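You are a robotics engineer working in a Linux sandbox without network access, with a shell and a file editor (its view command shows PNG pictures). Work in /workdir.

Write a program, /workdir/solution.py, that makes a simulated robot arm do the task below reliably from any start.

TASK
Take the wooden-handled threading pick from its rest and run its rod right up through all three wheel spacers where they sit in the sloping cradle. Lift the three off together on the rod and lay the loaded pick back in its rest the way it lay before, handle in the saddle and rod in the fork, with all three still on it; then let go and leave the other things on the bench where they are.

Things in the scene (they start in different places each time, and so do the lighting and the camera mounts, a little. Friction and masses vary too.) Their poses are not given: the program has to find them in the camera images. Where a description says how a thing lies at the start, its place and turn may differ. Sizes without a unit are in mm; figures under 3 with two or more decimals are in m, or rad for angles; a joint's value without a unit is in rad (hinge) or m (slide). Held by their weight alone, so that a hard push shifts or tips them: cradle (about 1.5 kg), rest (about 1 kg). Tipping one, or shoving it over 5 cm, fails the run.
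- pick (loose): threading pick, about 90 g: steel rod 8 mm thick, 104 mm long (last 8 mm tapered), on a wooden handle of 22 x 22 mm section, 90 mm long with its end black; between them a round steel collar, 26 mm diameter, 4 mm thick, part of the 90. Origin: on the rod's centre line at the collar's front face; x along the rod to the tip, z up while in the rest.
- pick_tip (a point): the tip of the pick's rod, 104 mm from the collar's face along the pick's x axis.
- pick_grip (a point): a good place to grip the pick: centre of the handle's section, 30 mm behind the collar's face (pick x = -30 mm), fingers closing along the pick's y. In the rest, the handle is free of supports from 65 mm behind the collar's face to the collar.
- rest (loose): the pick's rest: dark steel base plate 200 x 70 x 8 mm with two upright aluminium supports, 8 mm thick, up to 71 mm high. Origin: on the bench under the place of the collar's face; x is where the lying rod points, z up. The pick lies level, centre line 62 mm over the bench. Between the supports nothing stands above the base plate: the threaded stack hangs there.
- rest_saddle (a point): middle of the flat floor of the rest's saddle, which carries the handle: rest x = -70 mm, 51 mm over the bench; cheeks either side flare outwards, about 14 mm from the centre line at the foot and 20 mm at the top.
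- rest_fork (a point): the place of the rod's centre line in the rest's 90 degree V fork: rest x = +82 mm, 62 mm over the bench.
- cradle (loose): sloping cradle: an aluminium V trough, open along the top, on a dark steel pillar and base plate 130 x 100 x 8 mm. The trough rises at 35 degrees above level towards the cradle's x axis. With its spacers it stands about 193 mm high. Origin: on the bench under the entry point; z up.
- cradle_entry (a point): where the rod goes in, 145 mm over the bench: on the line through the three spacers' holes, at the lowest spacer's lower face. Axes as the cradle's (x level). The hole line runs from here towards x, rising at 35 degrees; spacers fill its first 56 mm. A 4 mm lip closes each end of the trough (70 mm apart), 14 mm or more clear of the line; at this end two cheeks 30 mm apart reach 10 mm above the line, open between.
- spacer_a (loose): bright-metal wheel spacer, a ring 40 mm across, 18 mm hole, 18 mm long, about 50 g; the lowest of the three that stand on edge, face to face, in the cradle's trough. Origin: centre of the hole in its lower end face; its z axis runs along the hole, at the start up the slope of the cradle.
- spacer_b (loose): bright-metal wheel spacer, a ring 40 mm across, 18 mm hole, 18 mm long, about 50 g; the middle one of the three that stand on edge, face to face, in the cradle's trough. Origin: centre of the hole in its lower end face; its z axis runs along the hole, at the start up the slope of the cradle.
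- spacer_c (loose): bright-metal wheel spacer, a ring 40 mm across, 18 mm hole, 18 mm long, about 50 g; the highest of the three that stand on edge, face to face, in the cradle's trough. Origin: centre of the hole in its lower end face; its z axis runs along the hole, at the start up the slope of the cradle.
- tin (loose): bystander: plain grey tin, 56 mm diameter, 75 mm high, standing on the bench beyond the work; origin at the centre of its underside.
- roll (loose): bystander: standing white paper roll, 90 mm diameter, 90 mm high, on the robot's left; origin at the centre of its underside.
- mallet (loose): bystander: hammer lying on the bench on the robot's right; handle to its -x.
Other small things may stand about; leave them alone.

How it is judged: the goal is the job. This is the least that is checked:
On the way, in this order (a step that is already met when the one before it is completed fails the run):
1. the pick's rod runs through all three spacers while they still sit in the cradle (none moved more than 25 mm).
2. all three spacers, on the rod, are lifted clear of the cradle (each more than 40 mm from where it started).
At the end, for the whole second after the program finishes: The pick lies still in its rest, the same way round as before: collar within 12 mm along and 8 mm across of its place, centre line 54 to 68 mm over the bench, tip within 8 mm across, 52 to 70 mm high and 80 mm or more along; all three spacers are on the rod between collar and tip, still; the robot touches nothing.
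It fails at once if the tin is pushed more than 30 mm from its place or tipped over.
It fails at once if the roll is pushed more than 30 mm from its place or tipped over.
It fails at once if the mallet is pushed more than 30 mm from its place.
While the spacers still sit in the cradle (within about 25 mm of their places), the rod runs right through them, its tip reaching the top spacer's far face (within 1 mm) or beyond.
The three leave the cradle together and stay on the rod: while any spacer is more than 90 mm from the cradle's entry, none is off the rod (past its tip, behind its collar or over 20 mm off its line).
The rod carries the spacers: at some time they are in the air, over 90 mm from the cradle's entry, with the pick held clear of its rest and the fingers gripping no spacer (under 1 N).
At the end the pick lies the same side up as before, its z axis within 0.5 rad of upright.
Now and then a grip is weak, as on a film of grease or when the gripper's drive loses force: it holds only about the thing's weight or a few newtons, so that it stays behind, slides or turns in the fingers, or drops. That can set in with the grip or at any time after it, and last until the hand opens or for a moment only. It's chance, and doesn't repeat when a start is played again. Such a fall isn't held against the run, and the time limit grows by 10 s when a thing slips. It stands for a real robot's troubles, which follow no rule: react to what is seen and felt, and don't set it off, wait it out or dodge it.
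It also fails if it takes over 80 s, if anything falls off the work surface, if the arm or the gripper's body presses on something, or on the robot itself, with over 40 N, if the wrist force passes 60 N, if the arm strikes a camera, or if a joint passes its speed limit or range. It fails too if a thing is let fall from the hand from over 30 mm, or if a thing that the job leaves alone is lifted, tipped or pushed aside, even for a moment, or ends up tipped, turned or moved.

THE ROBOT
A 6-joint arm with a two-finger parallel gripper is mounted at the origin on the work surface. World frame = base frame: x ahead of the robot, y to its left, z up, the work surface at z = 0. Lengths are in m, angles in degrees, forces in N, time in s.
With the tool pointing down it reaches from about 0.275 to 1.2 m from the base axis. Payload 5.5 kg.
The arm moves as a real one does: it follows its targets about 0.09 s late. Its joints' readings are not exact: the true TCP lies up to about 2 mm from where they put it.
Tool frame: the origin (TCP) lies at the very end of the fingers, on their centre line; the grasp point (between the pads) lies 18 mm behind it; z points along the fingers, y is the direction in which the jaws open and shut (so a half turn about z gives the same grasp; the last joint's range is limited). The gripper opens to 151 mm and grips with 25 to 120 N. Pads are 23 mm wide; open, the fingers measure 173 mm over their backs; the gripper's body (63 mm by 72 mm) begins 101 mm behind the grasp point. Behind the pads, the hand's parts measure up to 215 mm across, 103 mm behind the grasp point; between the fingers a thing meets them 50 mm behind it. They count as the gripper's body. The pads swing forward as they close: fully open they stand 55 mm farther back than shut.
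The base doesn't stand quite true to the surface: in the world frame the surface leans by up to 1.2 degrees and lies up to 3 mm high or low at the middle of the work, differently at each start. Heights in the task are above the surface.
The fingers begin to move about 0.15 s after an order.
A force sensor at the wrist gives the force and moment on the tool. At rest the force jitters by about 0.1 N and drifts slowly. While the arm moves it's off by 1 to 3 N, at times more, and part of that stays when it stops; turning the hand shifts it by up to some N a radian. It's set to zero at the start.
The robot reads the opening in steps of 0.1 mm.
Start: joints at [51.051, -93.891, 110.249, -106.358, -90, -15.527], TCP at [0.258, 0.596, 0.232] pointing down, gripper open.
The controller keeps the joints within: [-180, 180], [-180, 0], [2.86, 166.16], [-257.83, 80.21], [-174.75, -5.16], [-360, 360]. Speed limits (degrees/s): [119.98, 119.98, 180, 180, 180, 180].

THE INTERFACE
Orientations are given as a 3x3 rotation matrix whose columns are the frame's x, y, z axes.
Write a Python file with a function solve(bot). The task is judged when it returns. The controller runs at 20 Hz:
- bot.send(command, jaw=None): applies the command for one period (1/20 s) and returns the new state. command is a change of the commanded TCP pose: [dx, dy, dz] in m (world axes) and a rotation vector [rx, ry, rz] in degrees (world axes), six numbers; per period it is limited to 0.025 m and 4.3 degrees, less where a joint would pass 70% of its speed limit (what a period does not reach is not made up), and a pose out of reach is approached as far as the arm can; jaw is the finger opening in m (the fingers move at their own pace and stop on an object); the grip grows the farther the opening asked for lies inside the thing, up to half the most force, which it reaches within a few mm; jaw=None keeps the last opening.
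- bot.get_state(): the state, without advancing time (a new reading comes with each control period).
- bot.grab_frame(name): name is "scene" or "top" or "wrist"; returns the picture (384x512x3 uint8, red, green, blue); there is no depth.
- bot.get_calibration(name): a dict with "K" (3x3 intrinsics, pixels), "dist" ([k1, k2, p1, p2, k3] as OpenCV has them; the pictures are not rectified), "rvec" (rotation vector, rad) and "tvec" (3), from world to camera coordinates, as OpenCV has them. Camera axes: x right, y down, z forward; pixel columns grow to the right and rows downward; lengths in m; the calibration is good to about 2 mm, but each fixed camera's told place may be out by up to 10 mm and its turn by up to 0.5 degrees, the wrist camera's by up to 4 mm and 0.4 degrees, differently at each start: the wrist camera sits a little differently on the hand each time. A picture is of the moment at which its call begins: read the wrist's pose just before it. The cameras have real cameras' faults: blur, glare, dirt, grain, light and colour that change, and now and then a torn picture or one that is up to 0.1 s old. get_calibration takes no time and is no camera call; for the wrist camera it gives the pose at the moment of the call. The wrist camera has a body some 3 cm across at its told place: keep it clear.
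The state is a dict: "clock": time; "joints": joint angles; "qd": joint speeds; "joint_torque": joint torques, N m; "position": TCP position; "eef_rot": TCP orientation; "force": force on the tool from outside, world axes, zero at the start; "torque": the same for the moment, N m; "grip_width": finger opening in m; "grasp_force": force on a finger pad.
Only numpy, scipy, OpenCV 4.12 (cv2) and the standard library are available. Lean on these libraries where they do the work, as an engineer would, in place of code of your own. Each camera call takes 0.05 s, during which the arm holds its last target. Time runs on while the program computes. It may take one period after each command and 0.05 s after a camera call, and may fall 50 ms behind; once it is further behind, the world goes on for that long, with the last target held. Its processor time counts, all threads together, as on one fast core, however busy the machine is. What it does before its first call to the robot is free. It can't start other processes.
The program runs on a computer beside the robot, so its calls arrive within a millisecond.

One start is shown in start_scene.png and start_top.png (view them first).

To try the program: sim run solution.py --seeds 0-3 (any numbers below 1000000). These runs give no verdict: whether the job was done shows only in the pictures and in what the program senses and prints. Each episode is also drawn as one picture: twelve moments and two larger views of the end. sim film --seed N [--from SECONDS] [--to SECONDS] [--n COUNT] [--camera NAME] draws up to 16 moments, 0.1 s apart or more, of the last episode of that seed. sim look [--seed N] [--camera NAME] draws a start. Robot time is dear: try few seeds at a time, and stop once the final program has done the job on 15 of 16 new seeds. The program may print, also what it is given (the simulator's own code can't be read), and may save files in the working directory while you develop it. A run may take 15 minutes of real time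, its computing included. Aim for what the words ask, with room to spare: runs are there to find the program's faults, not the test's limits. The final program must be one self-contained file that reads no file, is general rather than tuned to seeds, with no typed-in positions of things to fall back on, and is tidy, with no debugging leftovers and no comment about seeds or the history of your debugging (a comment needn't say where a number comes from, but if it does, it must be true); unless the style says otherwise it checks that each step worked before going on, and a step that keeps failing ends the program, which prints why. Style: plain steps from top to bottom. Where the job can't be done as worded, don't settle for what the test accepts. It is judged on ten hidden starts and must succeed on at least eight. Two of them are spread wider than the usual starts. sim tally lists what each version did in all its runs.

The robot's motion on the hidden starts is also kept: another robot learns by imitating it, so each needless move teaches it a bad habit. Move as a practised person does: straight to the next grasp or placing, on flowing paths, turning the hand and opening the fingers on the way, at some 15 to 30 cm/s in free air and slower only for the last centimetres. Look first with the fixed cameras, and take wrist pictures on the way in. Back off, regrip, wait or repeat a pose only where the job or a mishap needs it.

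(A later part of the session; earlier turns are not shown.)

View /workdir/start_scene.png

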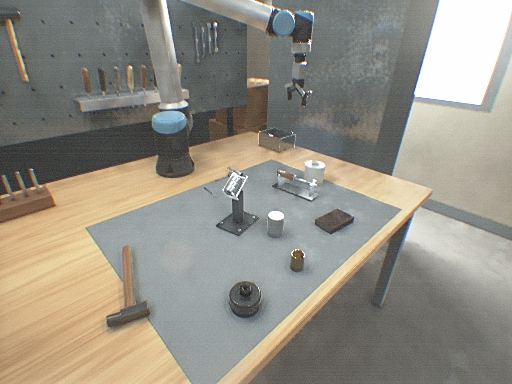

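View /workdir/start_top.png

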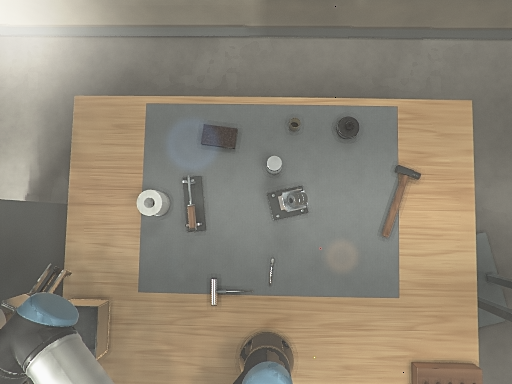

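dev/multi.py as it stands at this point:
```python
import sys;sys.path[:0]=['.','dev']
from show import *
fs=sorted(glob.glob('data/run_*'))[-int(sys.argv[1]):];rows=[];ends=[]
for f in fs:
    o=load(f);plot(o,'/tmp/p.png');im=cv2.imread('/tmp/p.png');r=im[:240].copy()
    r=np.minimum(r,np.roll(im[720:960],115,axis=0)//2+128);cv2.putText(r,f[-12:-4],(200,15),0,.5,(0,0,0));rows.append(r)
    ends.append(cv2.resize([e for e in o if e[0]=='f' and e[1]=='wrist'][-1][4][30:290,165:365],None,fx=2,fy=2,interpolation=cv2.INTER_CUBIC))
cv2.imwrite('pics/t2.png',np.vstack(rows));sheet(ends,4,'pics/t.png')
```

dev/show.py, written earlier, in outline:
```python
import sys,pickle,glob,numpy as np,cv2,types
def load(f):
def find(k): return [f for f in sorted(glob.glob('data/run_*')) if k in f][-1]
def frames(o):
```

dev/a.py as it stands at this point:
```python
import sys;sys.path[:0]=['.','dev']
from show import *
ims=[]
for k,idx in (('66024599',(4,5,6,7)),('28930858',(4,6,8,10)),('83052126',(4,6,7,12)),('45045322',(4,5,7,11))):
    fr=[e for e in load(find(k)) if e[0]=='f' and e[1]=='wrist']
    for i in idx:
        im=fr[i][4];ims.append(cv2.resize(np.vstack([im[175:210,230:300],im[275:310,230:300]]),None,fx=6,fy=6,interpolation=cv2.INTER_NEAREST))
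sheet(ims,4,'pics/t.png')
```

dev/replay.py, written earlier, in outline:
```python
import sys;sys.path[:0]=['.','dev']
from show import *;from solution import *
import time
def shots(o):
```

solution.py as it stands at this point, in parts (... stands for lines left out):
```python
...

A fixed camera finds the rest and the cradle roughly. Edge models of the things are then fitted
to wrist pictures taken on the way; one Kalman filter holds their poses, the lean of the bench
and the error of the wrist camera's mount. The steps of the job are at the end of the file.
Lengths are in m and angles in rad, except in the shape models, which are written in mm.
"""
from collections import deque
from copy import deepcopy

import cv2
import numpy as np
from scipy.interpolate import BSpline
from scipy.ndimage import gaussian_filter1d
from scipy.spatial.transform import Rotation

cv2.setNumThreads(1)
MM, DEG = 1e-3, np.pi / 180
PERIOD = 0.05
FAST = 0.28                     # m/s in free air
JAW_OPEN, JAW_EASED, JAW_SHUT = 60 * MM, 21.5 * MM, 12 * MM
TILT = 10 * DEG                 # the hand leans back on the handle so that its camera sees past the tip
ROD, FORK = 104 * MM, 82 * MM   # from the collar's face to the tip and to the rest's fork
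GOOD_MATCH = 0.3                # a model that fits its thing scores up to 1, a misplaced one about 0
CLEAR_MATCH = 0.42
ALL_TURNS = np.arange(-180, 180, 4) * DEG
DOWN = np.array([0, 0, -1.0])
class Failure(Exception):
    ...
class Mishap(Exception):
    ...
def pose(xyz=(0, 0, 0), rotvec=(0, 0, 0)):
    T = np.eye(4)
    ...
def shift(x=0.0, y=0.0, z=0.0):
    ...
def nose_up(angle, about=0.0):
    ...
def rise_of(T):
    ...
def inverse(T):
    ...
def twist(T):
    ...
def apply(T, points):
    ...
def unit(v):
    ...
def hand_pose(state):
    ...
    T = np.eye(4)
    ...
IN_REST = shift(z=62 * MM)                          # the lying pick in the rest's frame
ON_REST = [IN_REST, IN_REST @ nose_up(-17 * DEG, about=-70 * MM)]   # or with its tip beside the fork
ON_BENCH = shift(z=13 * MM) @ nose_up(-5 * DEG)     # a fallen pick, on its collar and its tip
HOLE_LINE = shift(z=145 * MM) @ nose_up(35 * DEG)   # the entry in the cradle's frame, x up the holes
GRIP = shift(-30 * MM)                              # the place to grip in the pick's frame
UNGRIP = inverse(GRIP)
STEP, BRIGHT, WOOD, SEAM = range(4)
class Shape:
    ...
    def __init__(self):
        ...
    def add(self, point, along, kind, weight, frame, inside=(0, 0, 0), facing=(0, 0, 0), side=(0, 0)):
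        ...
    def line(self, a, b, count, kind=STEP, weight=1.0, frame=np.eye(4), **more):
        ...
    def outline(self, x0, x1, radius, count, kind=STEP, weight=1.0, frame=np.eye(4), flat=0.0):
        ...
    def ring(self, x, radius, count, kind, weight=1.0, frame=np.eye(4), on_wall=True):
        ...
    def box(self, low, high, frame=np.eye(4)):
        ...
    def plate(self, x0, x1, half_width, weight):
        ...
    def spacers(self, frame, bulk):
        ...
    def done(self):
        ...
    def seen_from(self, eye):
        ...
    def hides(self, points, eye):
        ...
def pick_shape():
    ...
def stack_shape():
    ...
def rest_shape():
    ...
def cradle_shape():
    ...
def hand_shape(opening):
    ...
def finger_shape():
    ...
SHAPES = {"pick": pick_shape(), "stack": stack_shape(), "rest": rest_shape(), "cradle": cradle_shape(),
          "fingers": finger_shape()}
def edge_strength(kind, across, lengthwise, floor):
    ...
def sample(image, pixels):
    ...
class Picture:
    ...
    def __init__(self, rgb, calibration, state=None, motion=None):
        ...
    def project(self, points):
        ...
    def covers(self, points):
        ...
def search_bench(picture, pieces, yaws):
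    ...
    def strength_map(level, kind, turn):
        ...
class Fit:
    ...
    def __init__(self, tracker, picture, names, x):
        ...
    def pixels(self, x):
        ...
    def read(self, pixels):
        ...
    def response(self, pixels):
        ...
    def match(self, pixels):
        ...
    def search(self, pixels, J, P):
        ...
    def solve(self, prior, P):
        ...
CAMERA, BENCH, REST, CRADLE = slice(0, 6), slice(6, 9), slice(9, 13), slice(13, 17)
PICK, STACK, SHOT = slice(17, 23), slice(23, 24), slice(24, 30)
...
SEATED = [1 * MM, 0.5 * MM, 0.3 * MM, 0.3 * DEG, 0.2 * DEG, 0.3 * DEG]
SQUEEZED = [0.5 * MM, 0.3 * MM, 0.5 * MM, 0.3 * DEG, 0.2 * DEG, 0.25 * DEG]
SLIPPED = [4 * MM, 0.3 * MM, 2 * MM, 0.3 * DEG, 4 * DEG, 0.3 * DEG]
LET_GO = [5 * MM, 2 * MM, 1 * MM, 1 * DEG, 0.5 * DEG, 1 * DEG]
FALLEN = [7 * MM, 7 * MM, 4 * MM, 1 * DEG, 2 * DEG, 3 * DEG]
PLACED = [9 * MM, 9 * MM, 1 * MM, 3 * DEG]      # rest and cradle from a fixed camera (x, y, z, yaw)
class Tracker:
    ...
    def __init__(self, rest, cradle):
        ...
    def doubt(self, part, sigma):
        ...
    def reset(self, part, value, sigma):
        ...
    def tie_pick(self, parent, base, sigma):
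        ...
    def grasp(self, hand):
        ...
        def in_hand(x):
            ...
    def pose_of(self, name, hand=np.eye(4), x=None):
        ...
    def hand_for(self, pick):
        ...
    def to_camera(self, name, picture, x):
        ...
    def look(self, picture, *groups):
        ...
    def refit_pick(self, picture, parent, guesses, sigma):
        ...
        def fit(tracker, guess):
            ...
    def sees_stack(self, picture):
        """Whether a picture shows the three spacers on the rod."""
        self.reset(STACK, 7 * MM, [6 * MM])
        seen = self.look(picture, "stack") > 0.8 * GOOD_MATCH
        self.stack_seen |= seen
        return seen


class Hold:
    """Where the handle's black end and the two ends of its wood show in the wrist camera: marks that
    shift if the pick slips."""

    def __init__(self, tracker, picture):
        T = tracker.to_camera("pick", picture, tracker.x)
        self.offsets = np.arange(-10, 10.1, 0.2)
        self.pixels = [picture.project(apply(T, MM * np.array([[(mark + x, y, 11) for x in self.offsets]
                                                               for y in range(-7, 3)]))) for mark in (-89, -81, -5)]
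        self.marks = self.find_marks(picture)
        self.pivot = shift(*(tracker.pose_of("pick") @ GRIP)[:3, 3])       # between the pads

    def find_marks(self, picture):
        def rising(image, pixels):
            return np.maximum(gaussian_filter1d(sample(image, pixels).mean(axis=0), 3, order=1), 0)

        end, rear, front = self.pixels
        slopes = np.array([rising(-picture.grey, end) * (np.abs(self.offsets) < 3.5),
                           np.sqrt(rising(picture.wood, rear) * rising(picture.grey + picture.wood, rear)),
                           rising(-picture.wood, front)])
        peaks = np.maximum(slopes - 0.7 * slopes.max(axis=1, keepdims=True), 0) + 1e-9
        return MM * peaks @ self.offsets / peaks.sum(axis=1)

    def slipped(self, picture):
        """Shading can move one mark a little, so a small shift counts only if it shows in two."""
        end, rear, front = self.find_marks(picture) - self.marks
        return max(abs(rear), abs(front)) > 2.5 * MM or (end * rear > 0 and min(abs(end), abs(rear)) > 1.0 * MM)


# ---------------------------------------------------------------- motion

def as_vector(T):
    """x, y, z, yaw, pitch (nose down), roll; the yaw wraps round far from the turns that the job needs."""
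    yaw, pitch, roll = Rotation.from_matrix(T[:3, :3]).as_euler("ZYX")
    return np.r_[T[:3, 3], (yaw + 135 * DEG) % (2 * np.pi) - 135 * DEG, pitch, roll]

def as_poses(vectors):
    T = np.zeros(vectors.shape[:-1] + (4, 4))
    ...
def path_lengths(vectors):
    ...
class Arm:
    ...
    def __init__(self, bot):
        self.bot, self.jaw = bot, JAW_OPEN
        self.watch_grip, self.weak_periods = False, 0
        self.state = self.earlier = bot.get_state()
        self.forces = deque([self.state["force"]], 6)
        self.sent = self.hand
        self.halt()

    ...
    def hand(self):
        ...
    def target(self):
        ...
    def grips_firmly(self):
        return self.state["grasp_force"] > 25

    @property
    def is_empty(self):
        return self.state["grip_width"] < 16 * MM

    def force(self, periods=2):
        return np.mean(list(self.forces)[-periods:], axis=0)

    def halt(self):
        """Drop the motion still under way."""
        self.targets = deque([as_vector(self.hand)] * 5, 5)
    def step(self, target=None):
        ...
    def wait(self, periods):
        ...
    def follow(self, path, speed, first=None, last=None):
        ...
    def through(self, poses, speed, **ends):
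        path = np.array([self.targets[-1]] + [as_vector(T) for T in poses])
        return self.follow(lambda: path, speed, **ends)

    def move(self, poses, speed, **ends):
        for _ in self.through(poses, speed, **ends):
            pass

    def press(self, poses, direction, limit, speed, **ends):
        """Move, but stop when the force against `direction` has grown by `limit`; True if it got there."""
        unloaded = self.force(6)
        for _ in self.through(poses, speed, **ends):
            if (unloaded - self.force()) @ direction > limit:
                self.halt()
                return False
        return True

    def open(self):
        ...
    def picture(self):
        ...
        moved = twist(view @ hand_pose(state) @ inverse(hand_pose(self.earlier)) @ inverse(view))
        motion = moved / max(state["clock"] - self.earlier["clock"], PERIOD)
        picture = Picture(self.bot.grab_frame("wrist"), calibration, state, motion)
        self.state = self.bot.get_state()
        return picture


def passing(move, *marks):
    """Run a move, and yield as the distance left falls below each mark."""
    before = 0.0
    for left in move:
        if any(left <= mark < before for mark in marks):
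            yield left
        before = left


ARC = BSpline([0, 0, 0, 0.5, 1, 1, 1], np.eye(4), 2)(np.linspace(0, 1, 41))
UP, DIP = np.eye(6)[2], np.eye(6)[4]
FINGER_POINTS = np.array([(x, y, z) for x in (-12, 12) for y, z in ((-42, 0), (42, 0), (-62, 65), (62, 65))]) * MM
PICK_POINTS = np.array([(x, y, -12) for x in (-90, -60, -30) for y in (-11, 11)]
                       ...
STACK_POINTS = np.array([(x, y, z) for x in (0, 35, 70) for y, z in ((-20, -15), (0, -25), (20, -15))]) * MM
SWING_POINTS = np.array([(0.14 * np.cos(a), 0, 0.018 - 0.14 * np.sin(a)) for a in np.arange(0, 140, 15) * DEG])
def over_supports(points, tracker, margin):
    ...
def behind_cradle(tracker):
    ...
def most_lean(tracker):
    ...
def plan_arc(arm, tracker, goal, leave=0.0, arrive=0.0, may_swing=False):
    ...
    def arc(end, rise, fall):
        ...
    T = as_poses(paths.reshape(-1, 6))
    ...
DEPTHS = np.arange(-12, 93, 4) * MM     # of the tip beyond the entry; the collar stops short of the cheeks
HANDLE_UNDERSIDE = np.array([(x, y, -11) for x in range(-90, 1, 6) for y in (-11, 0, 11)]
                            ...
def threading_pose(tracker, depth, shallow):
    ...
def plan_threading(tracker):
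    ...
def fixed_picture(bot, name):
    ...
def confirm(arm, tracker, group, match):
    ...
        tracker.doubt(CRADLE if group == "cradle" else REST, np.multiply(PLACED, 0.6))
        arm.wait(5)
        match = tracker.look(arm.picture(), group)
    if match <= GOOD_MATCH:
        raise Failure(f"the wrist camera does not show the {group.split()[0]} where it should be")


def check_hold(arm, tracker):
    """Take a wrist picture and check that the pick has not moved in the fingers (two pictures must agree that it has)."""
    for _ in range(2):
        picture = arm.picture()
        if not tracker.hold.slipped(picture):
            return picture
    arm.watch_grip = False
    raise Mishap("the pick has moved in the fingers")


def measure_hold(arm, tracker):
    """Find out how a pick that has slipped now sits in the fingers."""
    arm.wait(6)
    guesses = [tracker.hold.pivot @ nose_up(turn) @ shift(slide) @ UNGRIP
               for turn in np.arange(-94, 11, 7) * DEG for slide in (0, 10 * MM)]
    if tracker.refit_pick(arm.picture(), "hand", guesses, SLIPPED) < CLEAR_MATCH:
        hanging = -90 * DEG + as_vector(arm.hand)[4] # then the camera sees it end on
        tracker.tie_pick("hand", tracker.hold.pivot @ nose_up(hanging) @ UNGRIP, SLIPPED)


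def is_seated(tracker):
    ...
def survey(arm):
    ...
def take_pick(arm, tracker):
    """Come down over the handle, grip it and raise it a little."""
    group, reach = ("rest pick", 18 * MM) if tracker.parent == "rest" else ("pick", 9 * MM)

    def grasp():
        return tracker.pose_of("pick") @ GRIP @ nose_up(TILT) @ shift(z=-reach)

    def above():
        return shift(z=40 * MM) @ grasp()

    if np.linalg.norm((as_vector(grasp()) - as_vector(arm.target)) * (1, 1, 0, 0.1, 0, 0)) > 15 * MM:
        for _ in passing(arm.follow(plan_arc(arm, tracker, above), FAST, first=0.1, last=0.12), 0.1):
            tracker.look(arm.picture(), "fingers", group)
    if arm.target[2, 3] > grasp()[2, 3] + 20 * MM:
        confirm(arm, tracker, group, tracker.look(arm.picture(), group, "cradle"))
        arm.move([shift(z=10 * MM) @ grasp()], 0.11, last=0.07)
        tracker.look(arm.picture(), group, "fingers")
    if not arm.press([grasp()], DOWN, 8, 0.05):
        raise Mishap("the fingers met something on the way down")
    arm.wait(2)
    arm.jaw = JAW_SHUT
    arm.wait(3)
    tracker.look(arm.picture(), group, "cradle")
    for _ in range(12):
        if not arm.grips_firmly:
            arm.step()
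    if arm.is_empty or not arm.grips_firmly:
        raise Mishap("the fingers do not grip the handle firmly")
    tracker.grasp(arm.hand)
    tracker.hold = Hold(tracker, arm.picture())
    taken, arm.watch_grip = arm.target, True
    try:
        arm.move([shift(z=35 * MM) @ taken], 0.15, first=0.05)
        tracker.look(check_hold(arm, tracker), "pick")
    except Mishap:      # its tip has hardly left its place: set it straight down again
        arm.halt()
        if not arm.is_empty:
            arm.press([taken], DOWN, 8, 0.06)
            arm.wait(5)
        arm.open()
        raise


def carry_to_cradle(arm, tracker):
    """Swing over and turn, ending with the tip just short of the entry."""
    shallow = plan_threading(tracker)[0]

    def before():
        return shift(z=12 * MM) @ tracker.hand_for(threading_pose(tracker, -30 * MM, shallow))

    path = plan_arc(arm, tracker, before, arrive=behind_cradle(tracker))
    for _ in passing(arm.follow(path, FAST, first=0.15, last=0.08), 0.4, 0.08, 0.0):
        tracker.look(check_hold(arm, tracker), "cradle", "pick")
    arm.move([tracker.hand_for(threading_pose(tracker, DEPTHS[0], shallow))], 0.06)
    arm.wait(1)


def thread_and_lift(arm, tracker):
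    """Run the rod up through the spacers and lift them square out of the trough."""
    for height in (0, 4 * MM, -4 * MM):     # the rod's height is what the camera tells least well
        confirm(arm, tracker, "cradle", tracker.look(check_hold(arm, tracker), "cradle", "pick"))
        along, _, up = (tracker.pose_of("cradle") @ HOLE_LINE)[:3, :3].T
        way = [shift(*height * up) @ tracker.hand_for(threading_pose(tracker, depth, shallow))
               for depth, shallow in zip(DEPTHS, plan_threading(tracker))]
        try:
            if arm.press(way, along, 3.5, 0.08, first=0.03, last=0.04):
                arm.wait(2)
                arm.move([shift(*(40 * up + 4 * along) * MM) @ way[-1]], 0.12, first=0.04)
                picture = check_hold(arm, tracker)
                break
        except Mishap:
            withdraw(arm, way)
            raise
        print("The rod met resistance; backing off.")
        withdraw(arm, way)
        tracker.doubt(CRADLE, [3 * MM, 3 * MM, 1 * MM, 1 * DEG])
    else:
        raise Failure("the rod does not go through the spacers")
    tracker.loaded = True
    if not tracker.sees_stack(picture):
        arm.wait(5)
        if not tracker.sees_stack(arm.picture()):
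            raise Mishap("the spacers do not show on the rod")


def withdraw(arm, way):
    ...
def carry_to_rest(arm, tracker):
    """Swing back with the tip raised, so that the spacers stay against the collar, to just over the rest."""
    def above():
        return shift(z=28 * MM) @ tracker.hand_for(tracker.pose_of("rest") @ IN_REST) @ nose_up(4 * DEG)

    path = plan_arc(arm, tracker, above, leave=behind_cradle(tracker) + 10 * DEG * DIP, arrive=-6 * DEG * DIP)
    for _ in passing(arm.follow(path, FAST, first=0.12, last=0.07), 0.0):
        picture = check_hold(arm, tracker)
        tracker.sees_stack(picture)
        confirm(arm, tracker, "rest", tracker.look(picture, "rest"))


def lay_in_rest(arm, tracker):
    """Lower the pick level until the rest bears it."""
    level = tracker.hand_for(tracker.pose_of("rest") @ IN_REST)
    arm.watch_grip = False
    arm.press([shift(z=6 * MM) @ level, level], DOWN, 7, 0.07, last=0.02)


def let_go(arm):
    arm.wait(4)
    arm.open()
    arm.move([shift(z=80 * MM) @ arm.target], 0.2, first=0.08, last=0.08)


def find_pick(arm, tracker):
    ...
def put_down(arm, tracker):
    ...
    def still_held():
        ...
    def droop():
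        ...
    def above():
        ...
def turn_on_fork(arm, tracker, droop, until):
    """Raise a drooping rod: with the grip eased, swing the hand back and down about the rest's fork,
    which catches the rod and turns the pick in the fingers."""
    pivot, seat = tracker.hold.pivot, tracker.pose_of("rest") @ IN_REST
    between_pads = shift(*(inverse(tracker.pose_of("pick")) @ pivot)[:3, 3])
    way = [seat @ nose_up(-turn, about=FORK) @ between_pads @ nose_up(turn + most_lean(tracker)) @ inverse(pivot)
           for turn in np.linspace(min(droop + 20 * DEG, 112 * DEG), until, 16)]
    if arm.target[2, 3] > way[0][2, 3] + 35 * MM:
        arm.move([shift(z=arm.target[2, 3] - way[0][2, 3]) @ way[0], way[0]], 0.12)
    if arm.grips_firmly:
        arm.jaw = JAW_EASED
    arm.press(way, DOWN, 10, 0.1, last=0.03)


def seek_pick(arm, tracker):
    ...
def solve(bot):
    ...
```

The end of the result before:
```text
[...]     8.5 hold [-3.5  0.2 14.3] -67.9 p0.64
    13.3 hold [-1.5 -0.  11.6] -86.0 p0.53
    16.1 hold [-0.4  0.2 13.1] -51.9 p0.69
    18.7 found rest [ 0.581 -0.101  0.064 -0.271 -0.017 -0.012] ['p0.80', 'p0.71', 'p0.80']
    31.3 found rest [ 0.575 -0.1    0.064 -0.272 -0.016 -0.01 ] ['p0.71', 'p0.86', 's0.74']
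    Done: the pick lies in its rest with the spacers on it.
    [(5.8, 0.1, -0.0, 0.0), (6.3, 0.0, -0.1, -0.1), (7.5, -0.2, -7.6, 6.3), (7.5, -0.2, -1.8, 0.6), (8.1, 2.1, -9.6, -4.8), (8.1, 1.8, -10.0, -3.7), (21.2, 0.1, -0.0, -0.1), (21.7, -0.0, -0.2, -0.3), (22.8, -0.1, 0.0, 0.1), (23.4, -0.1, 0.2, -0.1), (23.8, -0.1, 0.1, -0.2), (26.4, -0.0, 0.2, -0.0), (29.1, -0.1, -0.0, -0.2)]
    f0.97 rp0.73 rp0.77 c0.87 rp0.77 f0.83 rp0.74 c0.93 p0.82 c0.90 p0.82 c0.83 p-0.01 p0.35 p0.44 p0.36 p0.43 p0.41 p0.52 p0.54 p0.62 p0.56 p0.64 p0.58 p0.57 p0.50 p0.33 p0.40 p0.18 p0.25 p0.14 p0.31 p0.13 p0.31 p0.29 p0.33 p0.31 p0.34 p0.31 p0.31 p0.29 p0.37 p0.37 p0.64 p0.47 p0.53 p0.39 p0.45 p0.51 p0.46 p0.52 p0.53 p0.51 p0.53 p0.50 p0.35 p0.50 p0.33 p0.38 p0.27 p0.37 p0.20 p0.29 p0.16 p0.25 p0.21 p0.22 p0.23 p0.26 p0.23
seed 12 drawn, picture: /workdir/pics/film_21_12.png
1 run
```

```bash
cd /workdir; python3 dev/multi.py 2; sim film --seed 12 --from 7 --to 18 --n 16
```

View /workdir/pics/t2.png

```text
picture: /workdir/pics/part_0_12.png
```

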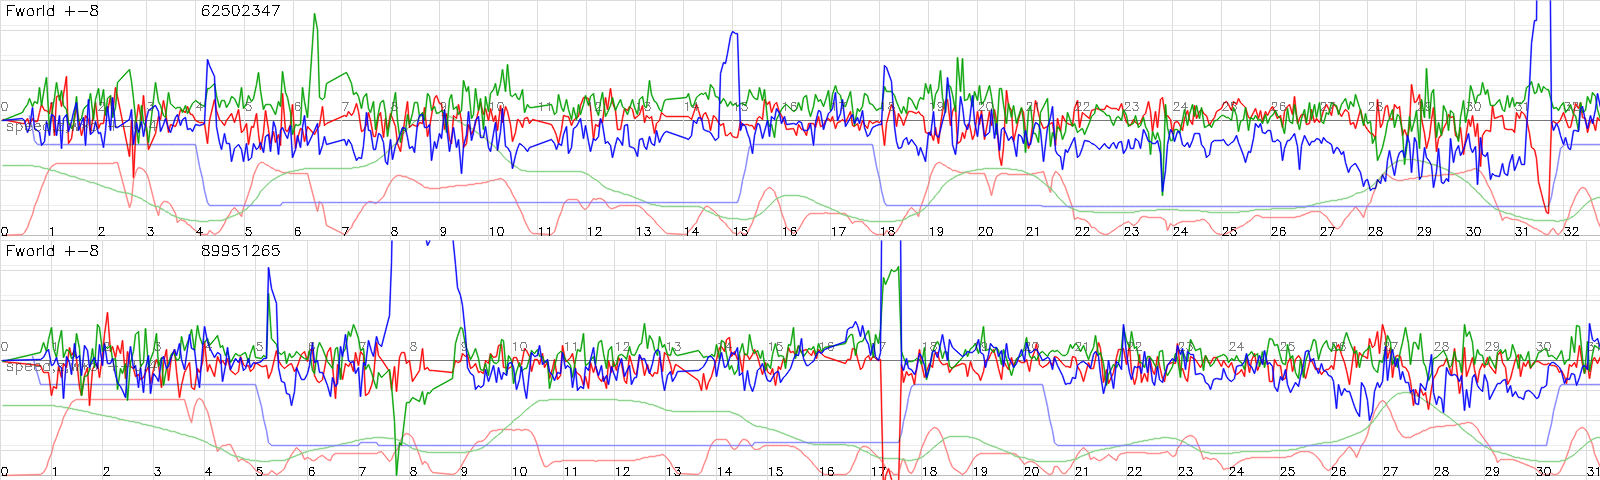

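```bash
cd /workdir; cat > dev/a.py <<'E'
import sys;sys.path[:0]=['.','dev']
from show import *
for e in load(find('62502347')):
    if e[0]=='s' and 18<e[3]['clock']<22.3:
        s=e[3];print(round(s['clock'],2),round(s['grasp_force'],1),round(s['grip_width']*1000,2),s['force'].round(1),s['position'].round(3))
E
python3 dev/a.py; sim tally | tail -12
```

```text
18.05 0.0 29.73 [-0.   0.8 -0.3] [0.518 0.174 0.046]
18.1 5.6 21.78 [-1.7  2.2  3.6] [0.518 0.174 0.046]
18.15 59.6 19.59 [-0.2  1.9  3.5] [0.518 0.174 0.046]
18.25 59.7 19.59 [1.  1.9 2.6] [0.518 0.174 0.046]
18.3 59.9 19.59 [ 0.6  1.6 -0.4] [0.518 0.174 0.046]
18.35 59.9 19.59 [-0.4  1.2 -1.4] [0.518 0.174 0.047]
18.4 59.9 19.59 [ 0.4  0.9 -1.9] [0.518 0.174 0.048]
18.45 60.0 19.59 [ 0.   0.4 -1.8] [0.518 0.174 0.05 ]
18.5 60.0 19.59 [-0.3  0.9 -1.3] [0.518 0.174 0.053]
18.55 60.0 19.59 [ 0.2  0.4 -1.1] [0.518 0.174 0.056]
18.6 60.0 19.59 [ 0.6  1.5 -1.6] [0.518 0.174 0.06 ]
18.65 60.0 19.59 [ 0.6  1.3 -1.3] [0.518 0.174 0.065]
18.75 60.0 19.59 [ 0.4  0.7 -1.8] [0.518 0.174 0.072]
18.8 60.0 19.59 [ 0.6  1.3 -2.4] [0.518 0.173 0.075]
18.85 60.0 19.59 [ 0.4  1.5 -1.8] [0.518 0.173 0.08 ]
18.9 60.0 19.59 [ 0.2  1.3 -2.4] [0.518 0.173 0.086]
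18.95 60.0 19.59 [-0.9  2.4 -2.8] [0.518 0.172 0.093]
19.0 60.0 19.59 [-0.9  1.7 -0.9] [0.517 0.171 0.101]
19.05 60.0 19.59 [-0.8  2.4 -1. ] [0.517 0.169 0.111]
19.1 59.9 19.59 [-1.4  0.7  0.5] [0.517 0.166 0.121]
19.15 59.9 19.59 [-0.5  1.7 -1. ] [0.517 0.161 0.132]
19.2 59.9 19.59 [-1.6  2.1 -1.1] [0.517 0.156 0.143]
19.25 59.9 19.59 [-0.4  3.3 -0.6] [0.517 0.149 0.153]
19.3 59.9 19.59 [ 0.6  1.5 -0.1] [0.516 0.142 0.162]
19.35 59.9 19.59 [1.3 0.5 0.6] [0.516 0.134 0.17 ]
19.4 59.9 19.59 [1.4 2.4 2.9] [0.516 0.125 0.177]
19.45 59.9 19.59 [-0.3  2.2  1.3] [0.515 0.116 0.184]
19.5 59.9 19.59 [ 0.6  1.7 -1.7] [0.514 0.107 0.189]
19.55 60.0 19.59 [ 1.   0.6 -2.3] [0.514 0.097 0.194]
19.6 60.0 19.59 [-1.6  4.2 -1.2] [0.513 0.087 0.198]
19.65 60.0 19.59 [-1.4  1.9  1.6] [0.513 0.078 0.202]
19.7 60.0 19.59 [-0.8  4.1  0.9] [0.512 0.068 0.205]
19.75 60.0 19.59 [-1.3  1.3 -0.2] [0.512 0.058 0.208]
19.8 60.0 19.59 [-0.3  1.4 -0.6] [0.511 0.048 0.21 ]
19.85 60.0 19.59 [-0.3  1.8 -0.1] [0.511 0.038 0.212]
19.9 60.0 19.59 [-1.3  0.9  1.6] [0.51  0.027 0.214]
19.95 60.0 19.59 [-1.   1.9 -0.1] [0.51  0.017 0.216]
20.0 60.0 19.59 [ 0.5  1.3 -1.1] [0.509 0.007 0.217]
20.05 60.0 19.59 [-0.3  2.3  0. ] [ 0.509 -0.003  0.218]
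20.1 60.0 19.59 [0.7 1.  0.4] [ 0.508 -0.013  0.219]
20.15 60.0 19.59 [-1.3  1.3 -1.1] [ 0.508 -0.023  0.22 ]
20.25 60.0 19.59 [ 0.6  2.3 -0.8] [ 0.507 -0.039  0.221]
20.3 60.0 19.59 [-0.3  1.5  0.7] [ 0.506 -0.046  0.221]
20.35 60.0 19.59 [ 0.7  0.2 -1.2] [ 0.506 -0.054  0.222]
20.4 60.0 19.59 [-0.  -1.  -0.2] [ 0.506 -0.064  0.222]
20.45 60.0 19.59 [-2.4  2.1 -2. ] [ 0.505 -0.074  0.222]
20.5 60.0 19.59 [-3.   2.1 -0.6] [ 0.505 -0.084  0.222]
20.55 60.0 19.59 [-1.8  1.  -0.5] [ 0.504 -0.095  0.221]
20.6 60.0 19.59 [ 2.  -0.3 -1. ] [ 0.504 -0.105  0.221]
20.65 60.0 19.59 [ 1.   1.1 -1.4] [ 0.503 -0.115  0.22 ]
20.7 60.0 19.59 [ 0.7  0.2 -1.1] [ 0.502 -0.125  0.219]
20.75 60.0 19.59 [-1.5  1.  -1.4] [ 0.502 -0.135  0.218]
20.8 60.0 19.59 [-0.6 -0.2 -2.4] [ 0.501 -0.145  0.217]
20.85 60.0 19.59 [ 0.   0.3 -1. ] [ 0.501 -0.155  0.216]
20.9 60.0 19.59 [ 0.8  0.9 -1.1] [ 0.5   -0.165  0.214]
20.95 60.0 19.59 [ 0.5 -0.1 -1.6] [ 0.5   -0.175  0.212]
21.0 60.0 19.59 [-0.8 -2.2 -0.7] [ 0.499 -0.185  0.209]
21.05 60.0 19.59 [-1.9  0.5 -1.7] [ 0.499 -0.194  0.206]
21.1 60.0 19.59 [-1.4  0.9 -1.6] [ 0.498 -0.204  0.203]
21.15 60.0 19.59 [ 0.2 -0.9 -0.6] [ 0.497 -0.213  0.199]
21.2 60.0 19.59 [ 1.3 -0.9 -0.2] [ 0.497 -0.222  0.194]
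21.25 60.0 19.59 [ 0.4 -1.5 -0.3] [ 0.496 -0.231  0.189]
21.3 58.5 19.45 [-0.1  0.5 -0.7] [ 0.496 -0.24   0.183]
21.35 59.0 19.18 [-0.6  0.9 -2.8] [ 0.495 -0.248  0.176]
21.45 64.4 19.04 [-0.5  1.5 -0.5] [ 0.494 -0.259  0.163]
21.5 64.4 19.04 [-0.2 -1.7  0.2] [ 0.494 -0.263  0.157]
21.55 64.4 19.04 [-0.2 -0.8  0.9] [ 0.493 -0.267  0.149]
21.6 64.5 19.04 [-1.7 -1.3 -2. ] [ 0.493 -0.271  0.139]
21.65 64.5 19.04 [ 0.1 -0.4 -2.3] [ 0.492 -0.274  0.129]
21.7 64.5 19.04 [-0.8 -0.7 -2.5] [ 0.492 -0.276  0.119]
21.75 64.5 19.04 [ 0.3 -1.3 -3.3] [ 0.492 -0.276  0.111]
21.8 64.5 19.04 [-0.1 -0.8 -2. ] [ 0.491 -0.276  0.103]
21.85 64.5 19.04 [-0.2  0.5 -2.2] [ 0.491 -0.276  0.096]
21.95 64.5 19.04 [-0.4 -0.4 -1.5] [ 0.491 -0.275  0.087]
22.0 64.5 19.04 [ 0.8 -0.2 -1.2] [ 0.491 -0.274  0.084]
22.05 64.5 19.04 [ 1.3 -0.8 -2.5] [ 0.491 -0.273  0.082]
22.1 64.5 19.04 [-0.5 -0.7 -2.4] [ 0.491 -0.272  0.08 ]
22.15 64.5 19.04 [ 0.5 -0.6 -1.8] [ 0.49  -0.269  0.078]
22.2 64.5 19.04 [ 0.3 -1.  -1.3] [ 0.49  -0.267  0.077]
version 3, dev/probe1.py: 1 runs, on seeds 1; peak wrist force 9 N, highest fall 0 mm, largest shift of a thing to be left alone 0 mm
version 4, dev/run.py: 2 runs, on seeds 0-1; peak wrist force 10 N, highest fall 1 mm, largest shift of a thing to be left alone 13 mm
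version 5, dev/run.py: 4 runs, on seeds 30,81,109,115; peak wrist force 11 N, highest fall 2 mm, largest shift of a thing to be left alone 0 mm
version 6, dev/run.py: 4 runs, on seeds 2-5; peak wrist force 9 N, highest fall 2 mm, largest shift of a thing to be left alone 0 mm
version 7, dev/inj_6.py: 1 runs, on seeds 6; peak wrist force 8 N, highest fall 1 mm, largest shift of a thing to be left alone 0 mm
version 8, dev/inj_7.py: 1 runs, on seeds 7; peak wrist force 7 N, highest fall 1 mm, largest shift of a thing to be left alone 0 mm
version 9, dev/inj_8.py: 1 runs, on seeds 8; peak wrist force 15 N, highest fall 0 mm, largest shift of a thing to be left alone 314 mm
version 10, dev/inj_9.py: 1 runs, on seeds 9; peak wrist force 10 N, highest fall 2 mm, largest shift of a thing to be left alone 0 mm
version 11, dev/inj_10.py: 1 runs, on seeds 10; peak wrist force 14 N, highest fall 131 mm, largest shift of a thing to be left alone 0 mm
version 12, dev/inj_8.py: 1 runs, on seeds 8; peak wrist force 22 N, highest fall 2 mm, largest shift of a thing to be left alone 8 mm
version 13, dev/inj_12.py: 1 runs, on seeds 12; peak wrist force 31 N, highest fall 1 mm, largest shift of a thing to be left alone 0 mm
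The program as it stands hasn't run.
```

```bash
cd /workdir; cat > dev/width.py <<'E'
import sys;sys.path[:0]=['.','dev']
from show import *
for f in sorted(glob.glob('data/run_*'))[-int(sys.argv[1]):]:
    last=0;o=[]
    for e in load(f):
        if e[0]=='s' and e[2]<.02 and e[3]['grip_width']<.023:
            w=e[3]['grip_width']*1000
            if abs(w-last)>.05:o.append('%.1f:%.2f/%d'%(e[3]['clock'],w,e[3]['grasp_force']));last=w
    print(f[-12:-4],' '.join(o))
E
python3 dev/width.py 30
```

```text
51316172 4.8:21.92/14 4.9:19.59/59
96259479 3.8:21.92/16 3.8:20.00/59
45045322 5.0:21.92/18 5.0:19.87/58 5.2:19.73/59 8.2:19.87/59 8.4:19.73/59 8.8:19.87/59 8.8:19.73/59 9.2:19.87/59 9.3:19.73/59 9.5:19.87/59 9.6:19.73/59 10.1:19.87/59 10.1:19.73/59
83694726 5.3:21.78/4 5.3:19.59/59 11.4:19.45/60
68626706 4.6:21.78/8 4.6:19.59/59
83052126 5.3:21.78/7 5.4:19.59/59
66024599 5.4:21.78/4 5.4:19.45/59 5.6:19.32/60 16.9:21.78/4 16.9:19.59/59 18.6:19.45/59 18.6:19.59/59 22.7:19.45/59
28930858 5.5:21.78/5 5.5:19.59/59 5.8:19.45/59
45821436 4.6:21.78/5 4.7:19.45/59
93419438 4.4:21.78/4 4.5:19.73/59 4.6:19.59/59
09670957 3.8:21.78/5 3.9:19.59/59 6.4:21.78/3 6.4:19.59/59
16913923 4.8:21.78/4 4.8:19.59/59 21.2:21.78/4 21.2:19.59/59
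81863108 4.4:21.78/5 4.4:19.45/59
63408593 5.1:21.78/5 5.1:19.87/59 6.9:21.92/1 7.0:19.73/60 15.6:21.78/4 15.6:19.87/59 15.8:19.73/59
40660191 4.2:21.78/5 4.2:19.73/59 4.4:19.59/59 6.2:12.06/0 11.2:22.06/22 11.2:19.04/59
62502347 4.2:21.78/6 4.3:19.45/59 18.1:21.78/5 18.1:19.59/59 21.3:19.45/58 21.4:19.18/58 21.4:19.04/64
89951265 5.2:21.78/5 5.3:19.73/59 5.5:19.59/59 7.2:21.92/0 7.4:19.73/59 20.6:21.78/3 20.7:19.73/60
```

```bash
cd /workdir; python3 - <<'E'
s=open('solution.py').read()
i=s.index("class Hold");j=s.index("    def find_marks")
s=s[:i]+'''class Hold:
    """Three marks on the held pick's top (its black end and both ends of the wood) as the wrist camera
    sees them. They shift if the pick slips."""

    PLACES = np.array([-89, -81, -5])

    def __init__(self, tracker, picture):
        T = tracker.to_camera("pick", picture, tracker.x)
        self.offsets = np.arange(-10, 10.1, 0.2)
        self.pixels = [picture.project(apply(T, MM * np.array([[(place + x, y, 11) for x in self.offsets]
                                                               for y in range(-7, 3)]))) for place in self.PLACES]
        self.marks = self.find_marks(picture)
        self.pivot = shift(*(tracker.pose_of("pick") @ GRIP)[:3, 3])       # between the pads
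        eye, x, z = inverse(T)[:3, 3], self.PLACES * MM, 11 * MM
        slant = (x - eye[0]) / (eye[2] - z)
        # How each mark shifts as the pick slides along x, slides along z and turns nose up.
        self.effect = np.c_[np.ones(3), slant, slant * (x - GRIP[0, 3]) - z]

'''+s[j:]
i=s.index("    def slipped");j=s.index("# ---------------------------------------------------------------- motion")
s=s[:i]+'''    def slip(self, picture):
        """The pick's slide in x and z and its turn since the marks were taken; None if too large to tell."""
        end, rear, front = shifts = self.find_marks(picture) - self.marks
        if abs(rear) > 2.6 * MM or abs(front) > 2.4 * MM:
            return None
        # Shading moves the wood's rounded ends a little; the black end is lost against a dark ground.
        noise = np.array([0.3 if abs(end - rear) < 1.8 * MM else 10, 1.0, 0.5]) * MM
        P, H = np.diag(np.square([0.8 * MM, 0.8 * MM, 3 * DEG])), self.effect
        return P @ H.T @ np.linalg.solve(H @ P @ H.T + np.diag(noise ** 2), shifts)

    def shows_slip(self, picture):
        slip = self.slip(picture)
        return slip is None or abs(slip[1] + slip[2] * (ROD - GRIP[0, 3])) > 2.5 * MM      # at the tip


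'''+s[j:]
i=s.index("def check_hold");j=s.index("def measure_hold")
s=s[:i]+'''def check_hold(arm, tracker, strict=False):
    """Take a wrist picture and check the pick in the fingers. A small slip is allowed for, unless strict."""
    picture = arm.picture()
    arm.usual_width = arm.state["grip_width"]
    if not tracker.hold.shows_slip(picture):
        return picture
    pictures = [arm.picture(), arm.picture()]       # one picture alone may be torn
    slips = [tracker.hold.slip(p) for p in pictures]
    slipped = all(tracker.hold.shows_slip(p) for p in pictures)
    if any(slip is None for slip in slips) or (slipped and strict):
        arm.watch_grip = False
        raise Mishap("the pick has moved in the fingers")
    if slipped:
        x, z, turn = np.mean(slips, axis=0)
        print(f"The pick has turned {turn / DEG:.1f} degrees in the fingers; allowing for it.")
        tracker.base = tracker.base @ GRIP @ shift(x, 0, z) @ nose_up(turn) @ UNGRIP
        tracker.doubt(PICK, SQUEEZED)
        tracker.hold = Hold(tracker, pictures[-1])
    return pictures[-1]


'''+s[j:]
s=s.replace('''        tracker.look(check_hold(arm, tracker), "pick")
    except''','''        tracker.look(check_hold(arm, tracker, strict=True), "pick")
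    except''')
s=s.replace("self.watch_grip, self.weak_periods = False, 0","self.watch_grip, self.weak_periods, self.usual_width = False, 0, 0.0")
s=s.replace('''    def force(self''','''    @property
    def grip_stirred(self):
        """Whether the fingers have moved on what they hold, as they do when it slips."""
        return self.watch_grip and abs(self.state["grip_width"] - self.usual_width) > 0.22 * MM

    def force(self''')
i=s.index("def passing");j=s.index("ARC = ")
s=s[:i]+s[j:]
s=s.replace('''    def press(self, poses, direction, limit, speed, **ends):
        """Move, but stop when the force against `direction` has grown by `limit`; True if it got there."""
        unloaded = self.force(6)
        for _ in self.through(poses, speed, **ends):
''','''    def travel(self, path, marks, **ends):
        """Follow a path at speed; yields when a picture is due: as the distance left falls below each
        mark, and when the grip stirs."""
        before = 0.0
        for left in self.follow(path, FAST, **ends):
            if any(left <= mark < before for mark in marks) or self.grip_stirred:
                yield left
            before = left

    def press(self, poses, direction, limit, speed, settle=2, **ends):
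        """Move and settle, but stop when the force against `direction` has grown by `limit`; True if it got there."""
        unloaded = self.force(6)
        for _ in chain(self.through(poses, speed, **ends), (self.step() for _ in range(settle))):
''')
s=s.replace("from copy import deepcopy\n","from copy import deepcopy\nfrom itertools import chain\n")
s=s.replace("passing(arm.follow(plan_arc(arm, tracker, above), FAST, first=0.1, last=0.12), 0.1)","arm.travel(plan_arc(arm, tracker, above), [0.1], first=0.1, last=0.12)")
s=s.replace("passing(arm.follow(path, FAST, first=0.15, last=0.08), 0.4, 0.08, 0.0)","arm.travel(path, [0.4, 0.08, 0], first=0.15, last=0.08)")
s=s.replace('''    for _ in passing(arm.follow(path, FAST, first=0.12, last=0.07), 0.0):
        picture = check_hold(arm, tracker)
        tracker.sees_stack(picture)
        confirm(arm, tracker, "rest", tracker.look(picture, "rest"))
''','''    for left in arm.travel(path, [0], first=0.12, last=0.07):
        picture = check_hold(arm, tracker)
        if left == 0:
            tracker.sees_stack(picture)
            confirm(arm, tracker, "rest", tracker.look(picture, "rest"))
''')
s=s.replace('''        raise Mishap("the fingers met something on the way down")
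    arm.wait(2)
''','''        raise Mishap("the fingers met something on the way down")
''')
s=s.replace('''            arm.press([taken], DOWN, 8, 0.06)
            arm.wait(5)
''','''            arm.press([taken], DOWN, 8, 0.06, settle=5)
''')
s=s.replace('''last=0.04):
                arm.wait(2)
''','''last=0.04):
''')
s=s.replace("DOWN, 7, 0.07, last=0.02)","DOWN, 6, 0.07, settle=4, last=0.02)").replace("DOWN, 10, 0.1, last=0.03)","DOWN, 8, 0.1, settle=4, last=0.02)")
s=s.replace('''def let_go(arm):
    arm.wait(4)
''','''def let_go(arm):
''')
open('solution.py','w').write(s)
E
sed -i 's/_sl=Hold.slipped/_sl=Hold.shows_slip/; s/Hold.slipped=_slipped/Hold.shows_slip=_slipped/' dev/wrap.txt
cat > dev/hold.py <<'E'
import sys;sys.path[:0]=['.','dev']
from replay import *
np.set_printoptions(precision=1)
for n,f in enumerate(sorted(glob.glob('data/run_*'))):
    top,sh=shots(load(f));t=start(top);print(f[-12:-4])
    h=None;o=[]
    for p in sh[:4]:t.look(p,'fingers','rest pick','cradle')
    t.grasp(hand_pose(sh[3].state))
    for p in sh[4:]:
        if p.state['grip_width']>.023:
            if h and o:print('  ',o)
            h=None;o=[];continue
        if h is None:h=Hold(t,p);continue
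        s=h.slip(p);o.append(None if s is None else round(float(s[1]+s[2]*.134)*1000,1))
E
python3 dev/hold.py
```

```text
51316172
   [0.1, -0.5, -0.6, -0.9, -0.7, -0.3, 1.5, 1.2, 1.0]
96259479
   [-0.1, 0.1, -0.3, 0.1, 0.1, 0.1, -0.5, -0.5, 3.3]
45045322
   [0.8, 0.7, 0.9, 0.9, 1.1, 2.6, 0.7, -0.3, 1.7]
83694726
   [-0.8, -1.0, -1.2, -0.9, -1.4, -1.0, -1.0, -0.7, 1.0]
68626706
   [0.2, 0.1, -0.3, -0.6, -0.3, 0.4, 1.4, 0.6, 0.5]
83052126
   [-0.7, -0.2, 0.4, 0.2, 0.1, 0.1, -0.0, -0.3, 0.6]
66024599
   [0.1, -0.2, -0.3, -0.1, 0.3]
   [0.3, -0.3, -0.1, -0.1, -0.6, 0.2]
28930858
   [-0.0, 2.9, 2.2, 1.8, 1.8, 0.5]
45821436
   [0.0, -0.6, -0.1, 0.0, -1.2, 1.1]
93419438
   [0.2, -1.8, -1.8, -1.8, -1.9, -0.0]
09670957
   [None, None]
   [-0.2, -0.8, -0.5, -0.6, -1.3, 0.3]
16913923
   [0.3, 0.1, -0.6, -0.9, None, None, -3.2, -3.3]
   [0.0, 1.5, -0.2, -0.2, -0.1, -0.3]
81863108
   [0.2, None, None, None, None]
63408593
   [0.2, None, None, None, None]
   [0.4, -0.7, -0.3, 0.2, 0.4, 0.5]
40660191
   [0.3]
   [-1.9, -0.9, -1.3, -1.3, 0.1, -0.7]
62502347
   [0.1, None, None, None, None, 2.4]
   [-0.1, -1.7, -5.2, -5.0, -5.3, -5.3, -5.0, -4.6, -3.3]
89951265
   [0.2, 0.4, None, None, None, None, None, None, None]
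   [0.3, 1.0, -0.6, -0.2, 0.1, -0.1, 0.3]
```

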